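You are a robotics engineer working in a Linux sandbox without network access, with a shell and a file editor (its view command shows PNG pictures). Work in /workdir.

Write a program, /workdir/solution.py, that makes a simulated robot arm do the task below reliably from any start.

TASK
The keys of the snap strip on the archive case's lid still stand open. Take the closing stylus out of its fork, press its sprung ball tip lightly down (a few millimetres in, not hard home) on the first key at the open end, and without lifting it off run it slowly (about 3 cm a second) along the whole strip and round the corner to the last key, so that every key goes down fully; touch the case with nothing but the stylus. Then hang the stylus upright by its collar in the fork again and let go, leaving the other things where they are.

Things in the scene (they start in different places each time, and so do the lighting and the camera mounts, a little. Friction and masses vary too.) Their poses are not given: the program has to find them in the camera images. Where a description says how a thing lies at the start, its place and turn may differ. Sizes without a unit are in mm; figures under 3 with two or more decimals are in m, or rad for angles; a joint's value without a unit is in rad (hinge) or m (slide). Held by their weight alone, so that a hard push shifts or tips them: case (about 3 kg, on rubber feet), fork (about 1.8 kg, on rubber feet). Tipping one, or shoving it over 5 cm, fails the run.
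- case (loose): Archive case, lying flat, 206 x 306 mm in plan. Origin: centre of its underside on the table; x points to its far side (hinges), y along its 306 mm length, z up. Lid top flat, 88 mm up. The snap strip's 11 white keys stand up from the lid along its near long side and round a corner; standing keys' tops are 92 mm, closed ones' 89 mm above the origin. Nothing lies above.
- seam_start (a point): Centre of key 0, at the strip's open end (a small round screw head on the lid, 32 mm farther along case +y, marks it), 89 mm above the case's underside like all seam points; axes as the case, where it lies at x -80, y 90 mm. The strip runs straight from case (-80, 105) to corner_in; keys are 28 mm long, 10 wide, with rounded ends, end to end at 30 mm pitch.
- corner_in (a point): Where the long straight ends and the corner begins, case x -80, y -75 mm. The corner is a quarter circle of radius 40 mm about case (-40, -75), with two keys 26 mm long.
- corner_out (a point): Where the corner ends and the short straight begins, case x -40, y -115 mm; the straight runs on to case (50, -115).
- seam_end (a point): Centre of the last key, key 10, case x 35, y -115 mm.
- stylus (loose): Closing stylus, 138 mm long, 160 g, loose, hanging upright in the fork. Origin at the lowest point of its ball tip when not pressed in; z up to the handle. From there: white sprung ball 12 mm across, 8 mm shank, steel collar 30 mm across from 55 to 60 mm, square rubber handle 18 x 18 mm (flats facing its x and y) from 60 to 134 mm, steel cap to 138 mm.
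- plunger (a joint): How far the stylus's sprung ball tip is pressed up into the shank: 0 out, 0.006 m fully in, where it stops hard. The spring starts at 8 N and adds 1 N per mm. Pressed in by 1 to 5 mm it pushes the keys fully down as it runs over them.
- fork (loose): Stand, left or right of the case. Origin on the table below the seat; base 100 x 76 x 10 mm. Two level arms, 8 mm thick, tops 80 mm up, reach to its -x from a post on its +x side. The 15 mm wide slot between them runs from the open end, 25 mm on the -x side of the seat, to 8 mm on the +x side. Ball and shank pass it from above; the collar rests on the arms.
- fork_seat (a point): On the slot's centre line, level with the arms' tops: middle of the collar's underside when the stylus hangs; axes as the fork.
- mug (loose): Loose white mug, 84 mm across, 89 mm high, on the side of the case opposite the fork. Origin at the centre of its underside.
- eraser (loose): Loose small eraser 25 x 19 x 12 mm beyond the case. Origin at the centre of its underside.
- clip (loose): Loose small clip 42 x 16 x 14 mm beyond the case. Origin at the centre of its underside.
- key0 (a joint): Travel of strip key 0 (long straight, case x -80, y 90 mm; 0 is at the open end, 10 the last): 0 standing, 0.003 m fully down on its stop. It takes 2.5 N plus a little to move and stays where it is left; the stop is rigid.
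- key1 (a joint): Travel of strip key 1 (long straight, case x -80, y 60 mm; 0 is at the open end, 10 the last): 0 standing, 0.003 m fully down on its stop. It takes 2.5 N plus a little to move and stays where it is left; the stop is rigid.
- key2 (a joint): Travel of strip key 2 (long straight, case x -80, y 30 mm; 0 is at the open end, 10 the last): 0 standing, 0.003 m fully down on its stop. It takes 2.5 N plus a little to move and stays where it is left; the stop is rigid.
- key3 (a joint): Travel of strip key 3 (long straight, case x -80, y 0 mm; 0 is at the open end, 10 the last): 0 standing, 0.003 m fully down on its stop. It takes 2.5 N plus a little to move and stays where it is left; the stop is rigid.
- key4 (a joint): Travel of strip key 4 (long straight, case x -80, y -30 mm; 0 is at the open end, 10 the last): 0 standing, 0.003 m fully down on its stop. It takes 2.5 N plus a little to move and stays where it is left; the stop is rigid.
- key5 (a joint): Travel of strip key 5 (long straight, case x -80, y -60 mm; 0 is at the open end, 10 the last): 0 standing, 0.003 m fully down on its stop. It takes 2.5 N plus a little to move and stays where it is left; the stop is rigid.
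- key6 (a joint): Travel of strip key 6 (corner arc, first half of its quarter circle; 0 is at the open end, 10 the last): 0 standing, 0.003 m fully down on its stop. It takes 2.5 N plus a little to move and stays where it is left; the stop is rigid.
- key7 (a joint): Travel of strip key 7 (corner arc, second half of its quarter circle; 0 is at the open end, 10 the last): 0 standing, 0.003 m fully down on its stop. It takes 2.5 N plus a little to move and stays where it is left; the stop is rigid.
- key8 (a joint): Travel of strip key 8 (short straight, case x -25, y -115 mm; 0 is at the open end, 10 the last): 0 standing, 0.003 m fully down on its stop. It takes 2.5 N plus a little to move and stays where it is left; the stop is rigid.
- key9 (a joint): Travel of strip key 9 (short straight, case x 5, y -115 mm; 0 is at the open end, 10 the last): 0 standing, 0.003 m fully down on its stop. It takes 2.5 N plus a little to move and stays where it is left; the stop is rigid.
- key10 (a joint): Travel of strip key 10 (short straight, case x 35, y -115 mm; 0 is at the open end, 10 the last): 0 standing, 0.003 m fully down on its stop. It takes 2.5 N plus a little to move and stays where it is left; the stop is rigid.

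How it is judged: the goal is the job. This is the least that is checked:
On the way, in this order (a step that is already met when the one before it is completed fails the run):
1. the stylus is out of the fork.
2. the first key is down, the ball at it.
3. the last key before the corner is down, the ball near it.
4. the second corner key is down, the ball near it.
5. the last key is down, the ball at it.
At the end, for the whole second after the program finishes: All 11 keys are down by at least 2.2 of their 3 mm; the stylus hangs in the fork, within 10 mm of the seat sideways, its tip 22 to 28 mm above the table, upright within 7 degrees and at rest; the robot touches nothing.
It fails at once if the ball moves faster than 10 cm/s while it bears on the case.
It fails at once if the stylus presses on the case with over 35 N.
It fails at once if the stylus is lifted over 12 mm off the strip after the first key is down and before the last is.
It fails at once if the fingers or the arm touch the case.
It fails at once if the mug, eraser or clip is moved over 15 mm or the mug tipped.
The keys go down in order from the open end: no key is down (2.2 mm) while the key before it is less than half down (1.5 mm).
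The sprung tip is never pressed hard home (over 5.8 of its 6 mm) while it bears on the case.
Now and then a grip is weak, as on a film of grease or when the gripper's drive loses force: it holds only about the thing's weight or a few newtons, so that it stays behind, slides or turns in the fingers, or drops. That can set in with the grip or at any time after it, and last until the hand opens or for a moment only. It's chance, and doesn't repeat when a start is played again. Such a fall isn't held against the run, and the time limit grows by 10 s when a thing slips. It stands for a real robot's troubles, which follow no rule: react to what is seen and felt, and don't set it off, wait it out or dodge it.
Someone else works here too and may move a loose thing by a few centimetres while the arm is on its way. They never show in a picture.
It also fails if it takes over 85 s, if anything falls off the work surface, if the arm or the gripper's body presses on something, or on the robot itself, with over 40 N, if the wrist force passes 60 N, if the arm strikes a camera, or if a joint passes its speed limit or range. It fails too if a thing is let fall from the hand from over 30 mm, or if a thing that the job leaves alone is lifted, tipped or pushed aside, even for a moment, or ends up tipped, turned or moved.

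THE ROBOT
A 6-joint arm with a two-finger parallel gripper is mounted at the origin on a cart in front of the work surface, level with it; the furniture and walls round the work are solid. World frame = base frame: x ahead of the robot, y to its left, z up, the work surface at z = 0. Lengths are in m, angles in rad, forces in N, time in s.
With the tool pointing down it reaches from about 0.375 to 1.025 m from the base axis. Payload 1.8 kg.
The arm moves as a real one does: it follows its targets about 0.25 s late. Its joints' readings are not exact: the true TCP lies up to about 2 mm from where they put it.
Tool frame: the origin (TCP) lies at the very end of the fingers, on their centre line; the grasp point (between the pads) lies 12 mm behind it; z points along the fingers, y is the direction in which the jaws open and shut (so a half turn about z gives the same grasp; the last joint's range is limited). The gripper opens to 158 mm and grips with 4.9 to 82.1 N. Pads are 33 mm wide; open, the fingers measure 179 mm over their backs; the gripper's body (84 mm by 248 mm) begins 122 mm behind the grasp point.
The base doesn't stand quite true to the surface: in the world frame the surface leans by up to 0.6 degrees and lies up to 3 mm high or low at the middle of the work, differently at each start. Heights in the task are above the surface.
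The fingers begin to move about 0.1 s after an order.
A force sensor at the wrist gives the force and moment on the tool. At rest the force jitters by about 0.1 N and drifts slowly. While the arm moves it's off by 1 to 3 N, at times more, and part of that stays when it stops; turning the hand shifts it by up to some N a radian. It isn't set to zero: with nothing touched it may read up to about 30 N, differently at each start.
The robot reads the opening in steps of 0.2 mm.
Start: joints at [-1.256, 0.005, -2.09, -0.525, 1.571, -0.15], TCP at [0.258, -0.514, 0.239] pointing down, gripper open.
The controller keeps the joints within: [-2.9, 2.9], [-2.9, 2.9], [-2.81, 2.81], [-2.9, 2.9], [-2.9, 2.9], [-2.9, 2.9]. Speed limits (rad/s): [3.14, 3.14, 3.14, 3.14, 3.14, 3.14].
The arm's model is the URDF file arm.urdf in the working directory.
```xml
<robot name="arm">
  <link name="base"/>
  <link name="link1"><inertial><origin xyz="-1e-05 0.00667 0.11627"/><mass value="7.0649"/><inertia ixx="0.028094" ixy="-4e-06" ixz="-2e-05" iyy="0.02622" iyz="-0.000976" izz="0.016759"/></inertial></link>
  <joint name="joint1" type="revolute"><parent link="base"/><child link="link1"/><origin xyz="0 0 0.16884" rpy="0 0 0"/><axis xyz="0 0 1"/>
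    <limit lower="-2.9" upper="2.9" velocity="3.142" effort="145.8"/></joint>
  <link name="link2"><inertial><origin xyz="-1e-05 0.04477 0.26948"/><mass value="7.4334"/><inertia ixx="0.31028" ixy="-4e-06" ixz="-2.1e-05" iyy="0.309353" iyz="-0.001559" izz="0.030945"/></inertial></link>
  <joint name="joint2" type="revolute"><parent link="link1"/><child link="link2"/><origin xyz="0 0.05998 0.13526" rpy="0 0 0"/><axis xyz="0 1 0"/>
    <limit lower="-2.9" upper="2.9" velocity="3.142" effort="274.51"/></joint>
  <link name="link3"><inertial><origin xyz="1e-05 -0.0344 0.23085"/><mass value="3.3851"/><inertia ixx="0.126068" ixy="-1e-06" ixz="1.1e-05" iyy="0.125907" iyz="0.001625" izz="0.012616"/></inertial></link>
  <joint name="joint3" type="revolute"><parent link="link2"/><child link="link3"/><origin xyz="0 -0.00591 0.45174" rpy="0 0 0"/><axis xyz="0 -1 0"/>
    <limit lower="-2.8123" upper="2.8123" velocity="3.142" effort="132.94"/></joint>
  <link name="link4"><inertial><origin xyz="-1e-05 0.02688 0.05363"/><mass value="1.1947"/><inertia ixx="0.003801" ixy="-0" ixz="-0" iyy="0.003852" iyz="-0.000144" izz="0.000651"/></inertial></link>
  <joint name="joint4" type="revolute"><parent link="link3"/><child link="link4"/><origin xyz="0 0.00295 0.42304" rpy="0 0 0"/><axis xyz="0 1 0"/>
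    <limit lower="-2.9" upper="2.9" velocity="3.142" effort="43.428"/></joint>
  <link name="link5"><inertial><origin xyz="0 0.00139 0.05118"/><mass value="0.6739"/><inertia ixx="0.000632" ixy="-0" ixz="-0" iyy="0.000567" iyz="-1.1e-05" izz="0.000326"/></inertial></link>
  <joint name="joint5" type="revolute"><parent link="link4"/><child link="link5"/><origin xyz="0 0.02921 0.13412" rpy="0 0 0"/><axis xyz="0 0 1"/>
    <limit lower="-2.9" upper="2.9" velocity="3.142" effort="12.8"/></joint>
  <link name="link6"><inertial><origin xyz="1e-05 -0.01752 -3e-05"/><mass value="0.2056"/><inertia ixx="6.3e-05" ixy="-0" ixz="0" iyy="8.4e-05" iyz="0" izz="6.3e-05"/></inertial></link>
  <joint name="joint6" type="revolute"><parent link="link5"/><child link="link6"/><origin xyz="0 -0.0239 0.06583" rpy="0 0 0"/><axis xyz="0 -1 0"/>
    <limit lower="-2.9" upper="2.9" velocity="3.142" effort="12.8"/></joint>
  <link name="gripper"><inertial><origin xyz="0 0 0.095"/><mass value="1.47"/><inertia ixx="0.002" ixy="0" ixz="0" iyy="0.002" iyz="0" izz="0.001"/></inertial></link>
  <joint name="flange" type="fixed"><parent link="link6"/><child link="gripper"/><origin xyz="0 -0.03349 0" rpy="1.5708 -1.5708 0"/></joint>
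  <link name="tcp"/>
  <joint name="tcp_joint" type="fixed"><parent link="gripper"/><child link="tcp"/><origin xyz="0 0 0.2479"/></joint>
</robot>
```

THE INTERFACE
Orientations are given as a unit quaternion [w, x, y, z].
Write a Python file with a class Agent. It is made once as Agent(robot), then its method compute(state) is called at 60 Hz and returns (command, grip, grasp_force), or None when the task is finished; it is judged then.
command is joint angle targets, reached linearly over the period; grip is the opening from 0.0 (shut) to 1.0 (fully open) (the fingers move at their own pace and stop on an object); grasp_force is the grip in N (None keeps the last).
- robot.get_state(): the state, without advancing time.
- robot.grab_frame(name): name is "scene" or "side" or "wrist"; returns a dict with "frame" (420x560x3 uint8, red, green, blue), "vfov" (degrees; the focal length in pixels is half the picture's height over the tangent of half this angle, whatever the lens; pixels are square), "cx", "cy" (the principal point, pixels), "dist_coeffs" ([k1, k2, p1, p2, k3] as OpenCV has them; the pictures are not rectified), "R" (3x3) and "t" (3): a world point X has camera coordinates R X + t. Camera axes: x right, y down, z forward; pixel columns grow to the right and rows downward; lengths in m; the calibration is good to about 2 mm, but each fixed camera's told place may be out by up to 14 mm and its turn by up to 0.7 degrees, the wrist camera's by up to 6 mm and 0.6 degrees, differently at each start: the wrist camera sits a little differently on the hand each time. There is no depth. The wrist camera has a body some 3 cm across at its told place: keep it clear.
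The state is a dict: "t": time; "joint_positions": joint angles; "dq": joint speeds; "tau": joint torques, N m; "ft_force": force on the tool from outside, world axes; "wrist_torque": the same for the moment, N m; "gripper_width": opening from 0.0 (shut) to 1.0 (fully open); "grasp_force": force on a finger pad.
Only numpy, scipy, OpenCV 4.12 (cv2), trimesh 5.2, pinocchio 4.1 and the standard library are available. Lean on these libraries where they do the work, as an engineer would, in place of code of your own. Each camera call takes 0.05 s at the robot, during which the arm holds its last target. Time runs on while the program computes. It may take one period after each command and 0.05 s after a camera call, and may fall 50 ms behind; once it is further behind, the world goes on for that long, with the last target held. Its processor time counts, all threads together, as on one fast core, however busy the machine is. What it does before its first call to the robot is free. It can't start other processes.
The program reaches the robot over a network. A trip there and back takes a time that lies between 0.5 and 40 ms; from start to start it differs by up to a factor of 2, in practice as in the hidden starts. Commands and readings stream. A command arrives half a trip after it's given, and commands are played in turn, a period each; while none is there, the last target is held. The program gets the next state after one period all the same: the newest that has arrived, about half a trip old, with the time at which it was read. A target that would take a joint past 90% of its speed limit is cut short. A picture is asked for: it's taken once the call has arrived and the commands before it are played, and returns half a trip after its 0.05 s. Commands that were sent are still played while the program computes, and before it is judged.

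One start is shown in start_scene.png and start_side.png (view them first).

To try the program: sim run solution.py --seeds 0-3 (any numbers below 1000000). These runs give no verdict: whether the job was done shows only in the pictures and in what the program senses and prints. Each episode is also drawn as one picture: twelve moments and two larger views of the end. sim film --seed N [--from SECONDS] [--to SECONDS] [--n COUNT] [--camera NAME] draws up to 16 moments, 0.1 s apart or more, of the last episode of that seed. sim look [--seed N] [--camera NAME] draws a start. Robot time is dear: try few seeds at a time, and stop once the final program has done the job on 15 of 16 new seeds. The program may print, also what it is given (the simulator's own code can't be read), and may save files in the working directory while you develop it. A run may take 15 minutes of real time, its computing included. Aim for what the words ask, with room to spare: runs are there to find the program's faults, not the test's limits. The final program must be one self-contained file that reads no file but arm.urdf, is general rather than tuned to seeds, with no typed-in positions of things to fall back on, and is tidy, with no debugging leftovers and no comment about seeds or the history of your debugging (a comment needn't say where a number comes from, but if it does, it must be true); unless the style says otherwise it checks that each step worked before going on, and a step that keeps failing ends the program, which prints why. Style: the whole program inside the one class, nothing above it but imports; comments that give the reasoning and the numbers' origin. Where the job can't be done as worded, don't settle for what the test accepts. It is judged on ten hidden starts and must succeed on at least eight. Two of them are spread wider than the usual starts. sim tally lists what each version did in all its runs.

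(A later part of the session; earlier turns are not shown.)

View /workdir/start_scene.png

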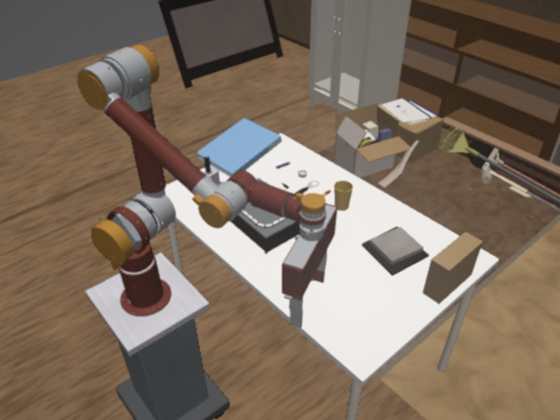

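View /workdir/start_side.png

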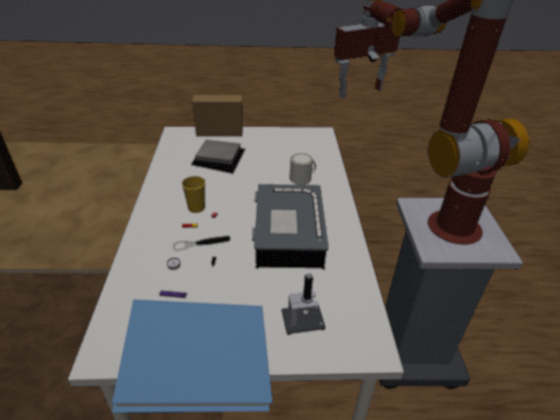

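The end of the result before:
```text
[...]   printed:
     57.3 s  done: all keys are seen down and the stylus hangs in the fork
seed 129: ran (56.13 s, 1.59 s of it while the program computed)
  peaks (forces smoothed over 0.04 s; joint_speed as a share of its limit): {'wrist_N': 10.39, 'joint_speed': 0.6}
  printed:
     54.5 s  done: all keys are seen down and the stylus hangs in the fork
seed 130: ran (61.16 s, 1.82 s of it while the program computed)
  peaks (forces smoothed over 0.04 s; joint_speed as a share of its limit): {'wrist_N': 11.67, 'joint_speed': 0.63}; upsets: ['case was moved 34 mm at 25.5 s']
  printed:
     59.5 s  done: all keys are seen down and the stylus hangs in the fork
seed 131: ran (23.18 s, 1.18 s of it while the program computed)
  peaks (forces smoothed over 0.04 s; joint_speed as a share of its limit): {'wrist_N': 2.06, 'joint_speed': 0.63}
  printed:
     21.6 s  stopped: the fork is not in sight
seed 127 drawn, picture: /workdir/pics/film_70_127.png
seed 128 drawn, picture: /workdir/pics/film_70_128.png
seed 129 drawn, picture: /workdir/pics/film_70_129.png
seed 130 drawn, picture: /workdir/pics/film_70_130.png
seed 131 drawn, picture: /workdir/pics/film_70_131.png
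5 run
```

```bash
cd /workdir && cat solution.py tail.py > dev.py && sim run dev.py --seeds 131 | cut -c1-200; sed -i 's/load(34)/load(35)/' t28.py; python3 t28.py
```

View /workdir/m.png

```text
seed 131: ran (23.17 s, 1.18 s of it while the program computed)
  peaks (forces smoothed over 0.04 s; joint_speed as a share of its limit): {'wrist_N': 2.06, 'joint_speed': 0.63}
  printed:
    d/r035.pkl
     21.5 s  stopped: the fork is not in sight
seed 131 drawn, picture: /workdir/pics/film_71_131.png
1 run
2.1 False []
12.8 False [(array([ 0.771,  0.102, -0.003]), -5, array([0.5])), (array([ 0.77 ,  0.102, -0.003]), -5, array([0.38, 0.  ])), (array([ 0.809,  0.111, -0.   ]), 0, array([0.])), (array([ 0.809,  0.111, -0.   ]), 0, array([0., 0.])), (array([ 0.875,  0.114, -0.   ]), 0, array([0.])), (array([ 0.875,  0.114, -0.   ]), 0, array([0., 0.]))]
15.9 False [(array([ 0.76 , -0.632, -0.001]), -86, array([0.75])), (array([ 0.759, -0.633, -0.001]), -88, array([0.67, 0.  ])), (array([ 0.768, -0.346, -0.   ]), 78, array([0.91])), (array([ 0.768, -0.349, -0.   ]), 78, array([0.86, 0.  ]))]
17.8 False [(array([ 0.643, -0.224, -0.001]), -8, array([0.68])), (array([ 0.643, -0.224, -0.002]), -8, array([0.68, 0.  ]))]
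21.5 False [(array([ 0.601,  0.002, -0.001]), -8, array([0.62])), (array([ 0.602,  0.002, -0.001]), -8, array([0.69, 0.  ])), (array([ 0.673, -0.008, -0.001]), -8, array([0.65])), (array([ 0.674, -0.008, -0.001]), -8, array([0.66, 0.  ]))]
```

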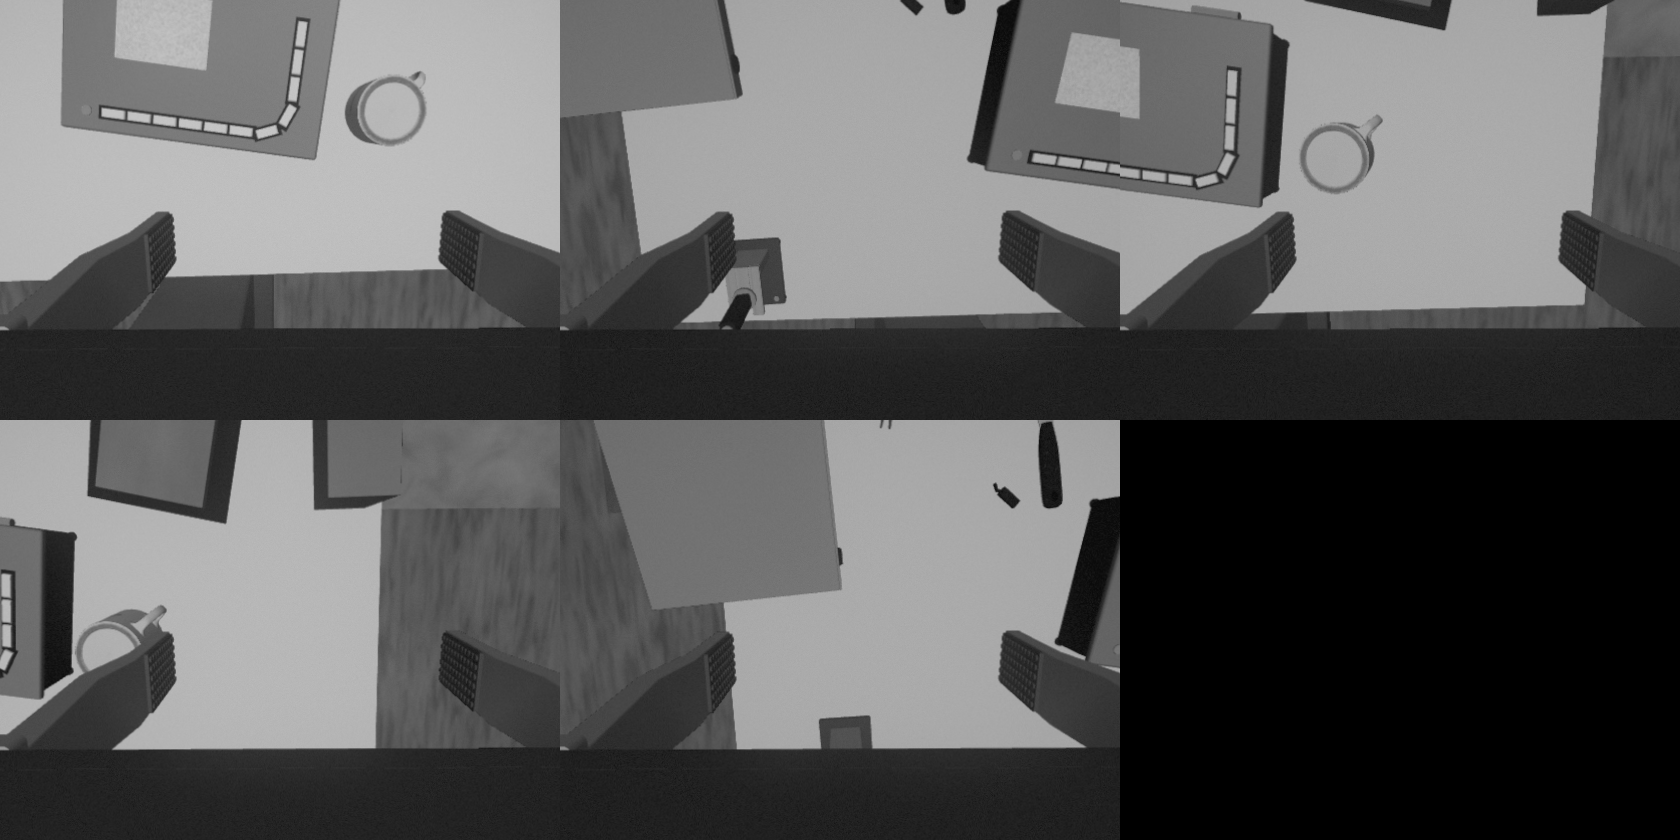

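```bash
cd /workdir && cat > t33.py <<'E'
from lib import *
rows=[]
for n in list(range(10,36)):
    try: D=load(n)
    except Exception: continue
    V=D['views'];good=[v for v in V if v['fork'] is not None]
    if len(good)<2 or n in(14,19,27,28,12): continue
    ref=good[1]
    for v in V:
        if v['hand'][2,3]<.25 or v['t']>18 or v['hand'][2,2]>-.99: continue
        a,w=at(v);a.case=ref['case'];a.mount=ref['mount'];a.zoom=ref['zoom'];a.fork=None;f=a.find_fork(w)
        p=(np.linalg.inv(w.hand@a.DOWN)@ref['fork'])[:3,3]
        if np.abs(p[:2]).max()<.4: rows.append((round(p[1],2),round(p[0],2),round(p[2],2),f is not None))
print([tuple(map(float,r)) for r in sorted(rows)])
# geometric coverage of the keys
for n in(35,26,33):
    v=load(n)['views'][-1];a,w=at(v);cam=np.linalg.inv(w.hand)@w.told;a.held=None;w.width=.158
    body=a.project(w,a.apply(w.hand,np.array([.042,0,-.134])));print(n,'cam',(a.DOWN@cam@a.mount)[:3,3].round(3),'body row',body.round())
    a.BODY_ROW=int(min(345,body[1]))
    for y in np.arange(-.24,.25,.06):
        line=''
        for x in np.arange(.40,.76,.04):
            s=''
            for vx,vy in((.47,-.22),(.47,0),(.47,.22),(.62,0),(.39,0)):
                w.hand=a.pose(vx,vy,.34)@a.DOWN;w.told=w.hand@cam;m=a.clear_of(w,a.fingers(w));ok=True
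                for yaw in(-.3,0,.3):
                    k=np.array([[a.apply(a.pose(x,y,rz=yaw)@a.strip(q),np.array([dx,dy,0])) for dx in(-.006,.006) for dy in(-.015,.015)] for q in a.KEY_AT])
                    px=a.project(w,k).round().astype(int);vis=(m[px[...,1].clip(0,419),px[...,0].clip(0,559)]>0).all(1);ok&=vis.sum()>=6 and vis[6:].any() and vis[:6].any()
                s+='#' if ok else '.'
            line+=s+' '
        print('%5.2f'%y,line)
E
python3 t33.py
```

```text
[(-0.29, -0.24, -0.29, 0.0), (-0.25, 0.26, -0.29, 0.0), (-0.22, 0.3, -0.3, 0.0), (-0.21, -0.22, -0.29, 1.0), (-0.2, -0.36, -0.29, 0.0), (-0.19, -0.06, -0.34, 1.0), (-0.18, -0.29, -0.29, 0.0), (-0.18, 0.03, -0.34, 1.0), (-0.16, 0.27, -0.29, 0.0), (-0.15, 0.1, -0.34, 1.0), (-0.14, 0.31, -0.29, 0.0), (-0.13, -0.2, -0.29, 1.0), (-0.12, -0.07, -0.32, 1.0), (-0.1, 0.39, -0.29, 0.0), (-0.09, -0.06, -0.32, 1.0), (-0.08, -0.19, -0.29, 1.0), (-0.08, 0.09, -0.34, 1.0), (-0.06, -0.26, -0.3, 0.0), (-0.06, 0.02, -0.32, 1.0), (-0.06, 0.08, -0.32, 1.0), (-0.03, -0.02, -0.34, 1.0), (-0.02, -0.26, -0.29, 0.0), (-0.02, 0.08, -0.34, 1.0), (-0.02, 0.12, -0.32, 1.0), (-0.02, 0.16, -0.32, 1.0), (-0.01, 0.06, -0.32, 1.0), (-0.0, -0.01, -0.34, 1.0), (-0.0, 0.06, -0.32, 1.0), (0.01, 0.16, -0.33, 1.0), (0.02, -0.0, -0.34, 1.0), (0.03, -0.2, -0.29, 1.0), (0.04, -0.22, -0.29, 1.0), (0.07, -0.22, -0.29, 0.0), (0.1, 0.37, -0.3, 0.0), (0.12, -0.24, -0.29, 0.0), (0.12, -0.19, -0.29, 0.0), (0.13, -0.02, -0.32, 1.0), (0.13, 0.3, -0.29, 0.0), (0.13, 0.35, -0.29, 0.0), (0.13, 0.37, -0.29, 0.0), (0.13, 0.4, -0.3, 0.0), (0.16, -0.34, -0.29, 0.0), (0.16, -0.22, -0.29, 0.0), (0.17, -0.23, -0.29, 0.0), (0.17, 0.33, -0.29, 0.0), (0.18, 0.28, -0.29, 0.0), (0.19, 0.24, -0.29, 0.0), (0.2, -0.25, -0.3, 0.0), (0.2, -0.2, -0.29, 0.0), (0.2, 0.25, -0.29, 0.0)]
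35 cam [0.067 0.016 0.228] body row [346. 226.]
-0.24 ..... ..... ..... #.... #.... #.... #.... #.... ..... 
-0.18 ..... ....# ....# ##... ##... #.... #.... #..#. ...#. 
-0.12 ..... ....# ....# ##..# ##..# ##..# ##... ##.#. ...#. 
-0.06 ..... ....# ....# ##..# ##..# ##..# ##... ##.#. ...#. 
 0.00 ..... ....# ....# ##..# ##..# ##..# ##... ##.#. ...#. 
 0.06 ..... ....# ....# ###.# ###.# ###.# ###.. ####. ...#. 
 0.12 ..... ....# ....# ###.# ###.# ###.# .##.. .###. ...#. 
 0.18 ..... ....# ....# .##.# .##.# .##.# .##.. .###. ...#. 
 0.24 ..... ....# ....# .##.# .##.# .##.# .##.. .###. ...#. 
26 cam [0.069 0.019 0.229] body row [357. 233.]
-0.24 ..... ..... ..... #.... #.... #.... #.... #.... ..... 
-0.18 ..... ....# ....# ##... ##... #.... #.... #..#. ...#. 
-0.12 ..... ....# ....# ##..# ##..# ##..# ##... ##.#. ...#. 
-0.06 ..... ....# ....# ##..# ##..# ##..# ##... ##.#. ...#. 
 0.00 ..... ....# ....# ##..# ##..# ##..# ##... ##.#. ...#. 
 0.06 ..... ....# ....# ###.# ###.# ###.# ###.. ####. ...#. 
 0.12 ..... ....# ....# ###.# ###.# ###.# ###.. .###. ...#. 
 0.18 ..... ....# ....# .##.# .##.# .##.# .##.. .###. ...#. 
 0.24 ..... ....# ....# .##.# .##.# .##.# .##.. .###. ...#. 
33 cam [0.067 0.018 0.232] body row [350. 218.]
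-0.24 ..... ..... ..... #.... #.... #.... #.... #.... ..... 
-0.18 ..... ....# ....# ##..# ##... ##... #.... #..#. ...#. 
-0.12 ..... ....# ....# ##..# ##..# ##..# ##... ##.#. ...#. 
-0.06 ..... ....# ....# ##..# ##..# ##..# ##... ##.#. ...#. 
 0.00 ..... ....# ....# ##..# ##..# ##..# ##... ##.#. ...#. 
 0.06 ..... ....# ....# ###.# ###.# ###.# ###.. ####. ...#. 
 0.12 ..... ....# ....# .##.# ###.# ###.# .##.. .###. ...#. 
 0.18 ..... ....# ....# .##.# .##.# .##.# .##.. .###. ...#. 
 0.24 ..... ....# ....# .##.# .##.# .##.# .##.. .###. ...#.
```

```bash
cd /workdir && python3 - <<'E'
s=open('solution.py').read()
def rep(a,b):
    global s
    assert s.count(a)==1,a; s=s.replace(a,b)
rep("((0.47, -0.22), (0.47, 0.0), (0.47, 0.22), (0.62, 0.0))","((0.47, -0.22), (0.39, 0.0), (0.47, 0.22), (0.62, 0.0))")
rep('''        # The fork stands left or right of the case, and may be in the first picture already.
''','''        # The fork stands left or right of the case, and may be in the first picture already. A view shows it from
        # about 0.07 m behind the hand to 0.16 m ahead and 0.19 m to each side; these overlap to cover both sides.
''')
rep('''        for ahead, aside in ((-0.09, 0.32), (-0.09, -0.32), (0.0, -0.45), (0.0, 0.45)):
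            if self.fork is None:
                yield from self.move(self.pose(*(self.case[:2, 3] + (ahead, aside)), 0.32) @ self.DOWN, speed=0.3)
''','''        for x, y in ((0.45, 0.32), (0.44, -0.38), (0.58, -0.32), (0.58, 0.32), (0.40, 0.45), (0.35, 0.2), (0.35, -0.2)):
            if self.fork is None:
                yield from self.move(self.pose(x, y, 0.32) @ self.DOWN, speed=0.3)
''')
rep("# the gripper's body fills the wrist picture from about row 350","# about where the gripper's body begins in the wrist picture")
open('solution.py','w').write(s)
t=open('t31.py').read()
t=t.replace("P(.47,0,.34)@A.DOWN)]","P(.39,0,.34)@A.DOWN),('v',P(.47,.22,.34)@A.DOWN),('v',P(.62,0,.34)@A.DOWN)]").replace("rng.uniform(.47,.72)","rng.uniform(.43,.72)")
t=t.replace("[('fv',P(*(case[:2,3]+(-.09,s*.32)),.32)@A.DOWN) for s in(1,-1)]","[('fv%s'%(s,),P(*s,.32)@A.DOWN) for s in((0.45, 0.32), (0.44, -0.38), (0.58, -0.32), (0.58, 0.32), (0.40, 0.45), (0.35, 0.2), (0.35, -0.2))]")
t=t.replace("P(case[0,3]+rng.uniform(-.14,.06),","P(rng.uniform(.34,.66),").replace("<.43","<.41")
open('t31.py','w').write(t)
E
python3 chk.py && awk 'length>120' solution.py; python3 t31.py
```

```text
undefined set() unused ['compute']
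Counter({'n': 398})
```

```bash
cd /workdir && md5sum solution.py; sim run solution.py --seeds 131-135 | cut -c1-260
```

```text
c8a5598773f6228e31f674cae21bfc52  solution.py
seed 131: ran (60.02 s, 1.83 s of it while the program computed)
  peaks (forces smoothed over 0.04 s; joint_speed as a share of its limit): {'wrist_N': 12.16, 'joint_speed': 0.64}
  printed:
     58.4 s  done: all keys are seen down and the stylus hangs in the fork
seed 132: ran (60.12 s, 1.87 s of it while the program computed)
  peaks (forces smoothed over 0.04 s; joint_speed as a share of its limit): {'wrist_N': 11.76, 'joint_speed': 0.66}
  printed:
     58.5 s  done: all keys are seen down and the stylus hangs in the fork
seed 133: ran (59.97 s, 1.87 s of it while the program computed)
  peaks (forces smoothed over 0.04 s; joint_speed as a share of its limit): {'wrist_N': 11.87, 'joint_speed': 0.64}; upsets: ['case was moved 21 mm at 15.9 s']
  printed:
     58.3 s  done: all keys are seen down and the stylus hangs in the fork
seed 134: ran (64.88 s, 1.8 s of it while the program computed)
  peaks (forces smoothed over 0.04 s; joint_speed as a share of its limit): {'wrist_N': 11.05, 'joint_speed': 0.65}; upsets: ['case was moved 31 mm at 26.5 s']
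  printed:
     27.6 s  the case has been moved
     63.2 s  done: all keys are seen down and the stylus hangs in the fork
seed 135: ran (56.1 s, 1.54 s of it while the program computed)
  peaks (forces smoothed over 0.04 s; joint_speed as a share of its limit): {'wrist_N': 11.87, 'joint_speed': 0.61}
  printed:
     54.5 s  done: all keys are seen down and the stylus hangs in the fork
seed 131 drawn, picture: /workdir/pics/film_76_131.png
seed 132 drawn, picture: /workdir/pics/film_76_132.png
seed 133 drawn, picture: /workdir/pics/film_76_133.png
seed 134 drawn, picture: /workdir/pics/film_76_134.png
seed 135 drawn, picture: /workdir/pics/film_76_135.png
5 run
```

```bash
cd /workdir && sim run solution.py --seeds 136-139 | cut -c1-260
```

```text
seed 136: ran (57.76 s, 1.62 s of it while the program computed)
  peaks (forces smoothed over 0.04 s; joint_speed as a share of its limit): {'wrist_N': 10.38, 'joint_speed': 0.63}; upsets: ['case was moved 29 mm at 22.8 s']
  printed:
     56.1 s  done: all keys are seen down and the stylus hangs in the fork
seed 137: ran (65.42 s, 1.6 s of it while the program computed)
  peaks (forces smoothed over 0.04 s; joint_speed as a share of its limit): {'wrist_N': 11.92, 'joint_speed': 0.64}; upsets: ['case was moved 26 mm at 5.0 s']
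  printed:
     10.3 s  the views of the keys do not agree; looking again
     63.8 s  done: all keys are seen down and the stylus hangs in the fork
seed 138: ran (59.14 s, 1.86 s of it while the program computed)
  peaks (forces smoothed over 0.04 s; joint_speed as a share of its limit): {'wrist_N': 10.95, 'joint_speed': 0.64}
  printed:
     57.5 s  done: all keys are seen down and the stylus hangs in the fork
seed 139: ran (56.87 s, 1.6 s of it while the program computed)
  peaks (forces smoothed over 0.04 s; joint_speed as a share of its limit): {'wrist_N': 10.29, 'joint_speed': 0.63}
  printed:
     55.2 s  done: all keys are seen down and the stylus hangs in the fork
seed 136 drawn, picture: /workdir/pics/film_80_136.png
seed 137 drawn, picture: /workdir/pics/film_80_137.png
seed 138 drawn, picture: /workdir/pics/film_80_138.png
seed 139 drawn, picture: /workdir/pics/film_80_139.png
4 run
```

```bash
cd /workdir && sim run solution.py --seeds 140-143 | cut -c1-260
```

```text
seed 140: ran (60.81 s, 1.81 s of it while the program computed)
  peaks (forces smoothed over 0.04 s; joint_speed as a share of its limit): {'wrist_N': 11.15, 'joint_speed': 0.66}; upsets: ['case was moved 17 mm at 25.4 s']
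  printed:
     59.2 s  done: all keys are seen down and the stylus hangs in the fork
seed 141: ran (56.42 s, 1.65 s of it while the program computed)
  peaks (forces smoothed over 0.04 s; joint_speed as a share of its limit): {'wrist_N': 11.72, 'joint_speed': 0.62}; upsets: ['case was moved 33 mm at 22.6 s']
  printed:
     54.8 s  done: all keys are seen down and the stylus hangs in the fork
seed 142: ran (56.63 s, 1.56 s of it while the program computed)
  peaks (forces smoothed over 0.04 s; joint_speed as a share of its limit): {'wrist_N': 11.99, 'joint_speed': 0.61}
  printed:
     55.0 s  done: all keys are seen down and the stylus hangs in the fork
seed 143: ran (56.97 s, 1.62 s of it while the program computed)
  peaks (forces smoothed over 0.04 s; joint_speed as a share of its limit): {'wrist_N': 12.59, 'joint_speed': 0.61}
  printed:
     55.3 s  done: all keys are seen down and the stylus hangs in the fork
seed 140 drawn, picture: /workdir/pics/film_84_140.png
seed 141 drawn, picture: /workdir/pics/film_84_141.png
seed 142 drawn, picture: /workdir/pics/film_84_142.png
seed 143 drawn, picture: /workdir/pics/film_84_143.png
4 run
```

```bash
cd /workdir && sim run solution.py --seeds 144-147 | cut -c1-260
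```

```text
seed 144: ran (55.98 s, 1.65 s of it while the program computed)
  peaks (forces smoothed over 0.04 s; joint_speed as a share of its limit): {'wrist_N': 11.58, 'joint_speed': 0.61}; upsets: ['case was moved 30 mm at 3.9 s']
  printed:
     54.3 s  done: all keys are seen down and the stylus hangs in the fork
seed 145: ran (57.33 s, 1.66 s of it while the program computed)
  peaks (forces smoothed over 0.04 s; joint_speed as a share of its limit): {'wrist_N': 12.58, 'joint_speed': 0.63}
  printed:
     55.7 s  done: all keys are seen down and the stylus hangs in the fork
seed 146: ran (66.95 s, 1.97 s of it while the program computed)
  peaks (forces smoothed over 0.04 s; joint_speed as a share of its limit): {'wrist_N': 11.58, 'joint_speed': 0.62}
  printed:
     19.6 s  the stylus has slipped in the fingers
     23.4 s  the grip did not hold; gripping again
     65.3 s  done: all keys are seen down and the stylus hangs in the fork
seed 147: ran (58.17 s, 1.6 s of it while the program computed)
  peaks (forces smoothed over 0.04 s; joint_speed as a share of its limit): {'wrist_N': 12.45, 'joint_speed': 0.61}; upsets: ['case was moved 27 mm at 22.8 s']
  printed:
     56.5 s  done: all keys are seen down and the stylus hangs in the fork
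seed 144 drawn, picture: /workdir/pics/film_88_144.png
seed 145 drawn, picture: /workdir/pics/film_88_145.png
seed 146 drawn, picture: /workdir/pics/film_88_146.png
seed 147 drawn, picture: /workdir/pics/film_88_147.png
4 run
```

```bash
cd /workdir && sim film --seed 146 --from 17 --to 24 --n 8 --camera wrist; sim film --seed 134 --from 26 --to 36.5 --n 8 --camera wrist; python3 - <<'E'
import cv2,numpy as np,glob
W=[];S=[]
for s in range(132,148):
    I=cv2.imread(glob.glob('pics/film_*_%d.png'%s)[-1]);w=cv2.resize(I[675:1060,:600],(468,300),interpolation=cv2.INTER_AREA);cv2.putText(w,str(s),(200,20),0,.7,(0,0,255),2);W.append(w)
    c=cv2.resize(I[780:1060,760:1060],None,fx=1.4,fy=1.4,interpolation=cv2.INTER_CUBIC);cv2.putText(c,str(s),(5,20),0,.7,(0,0,255),2);S.append(c)
g=lambda L:np.vstack([np.hstack(L[i:i+4]) for i in range(0,16,4)])
cv2.imwrite('m.png',g(W));cv2.imwrite('p.png',g(S))
a,b=(cv2.imread(sorted(glob.glob('pics/part_*_%d.png'%s))[-1]) for s in(146,134));cv2.imwrite('p3.png',np.vstack([a,b]))
E
sim tally | tail -16; md5sum solution.py
```

View /workdir/m.png

View /workdir/p.png

View /workdir/p3.png

```text
picture: /workdir/pics/part_8_146.png
picture: /workdir/pics/part_9_134.png
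versions 1-16: 28 runs
version 17, solution.py: 12 runs, on seeds 100-111; peak wrist force 12 N, highest fall 0 mm, largest shift of a thing to be left alone 0 mm
version 18, dev.py: 3 runs, on seeds 107,109,111; peak wrist force 12 N, highest fall 0 mm, largest shift of a thing to be left alone 0 mm
version 19, f1.py: 1 runs, on seeds 107; peak wrist force 12 N, highest fall 0 mm, largest shift of a thing to be left alone 0 mm
version 20, f2.py: 1 runs, on seeds 107; peak wrist force 12 N, highest fall 0 mm, largest shift of a thing to be left alone 0 mm
version 21, solution.py: 4 runs, on seeds 111-114; peak wrist force 12 N, highest fall 0 mm, largest shift of a thing to be left alone 0 mm
version 22, dev.py: 1 runs, on seeds 114; peak wrist force 12 N, highest fall 0 mm, largest shift of a thing to be left alone 0 mm
version 23, dev.py: 2 runs, on seeds 114-115; peak wrist force 11 N, highest fall 0 mm, largest shift of a thing to be left alone 0 mm
version 24, solution.py: 12 runs, on seeds 116-127; peak wrist force 13 N, highest fall 0 mm, largest shift of a thing to be left alone 0 mm
version 25, dev.py: 1 runs, on seeds 127; peak wrist force 2 N, highest fall 0 mm, largest shift of a thing to be left alone 0 mm
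version 26, solution.py: 5 runs, on seeds 127-131; peak wrist force 12 N, highest fall 0 mm, largest shift of a thing to be left alone 0 mm
version 27, dev.py: 1 runs, on seeds 131; peak wrist force 2 N, highest fall 0 mm, largest shift of a thing to be left alone 0 mm
version 28, solution.py as it stands: 17 runs, on seeds 131-147; peak wrist force 13 N, highest fall 0 mm, largest shift of a thing to be left alone 0 mm
c8a5598773f6228e31f674cae21bfc52  solution.py
```

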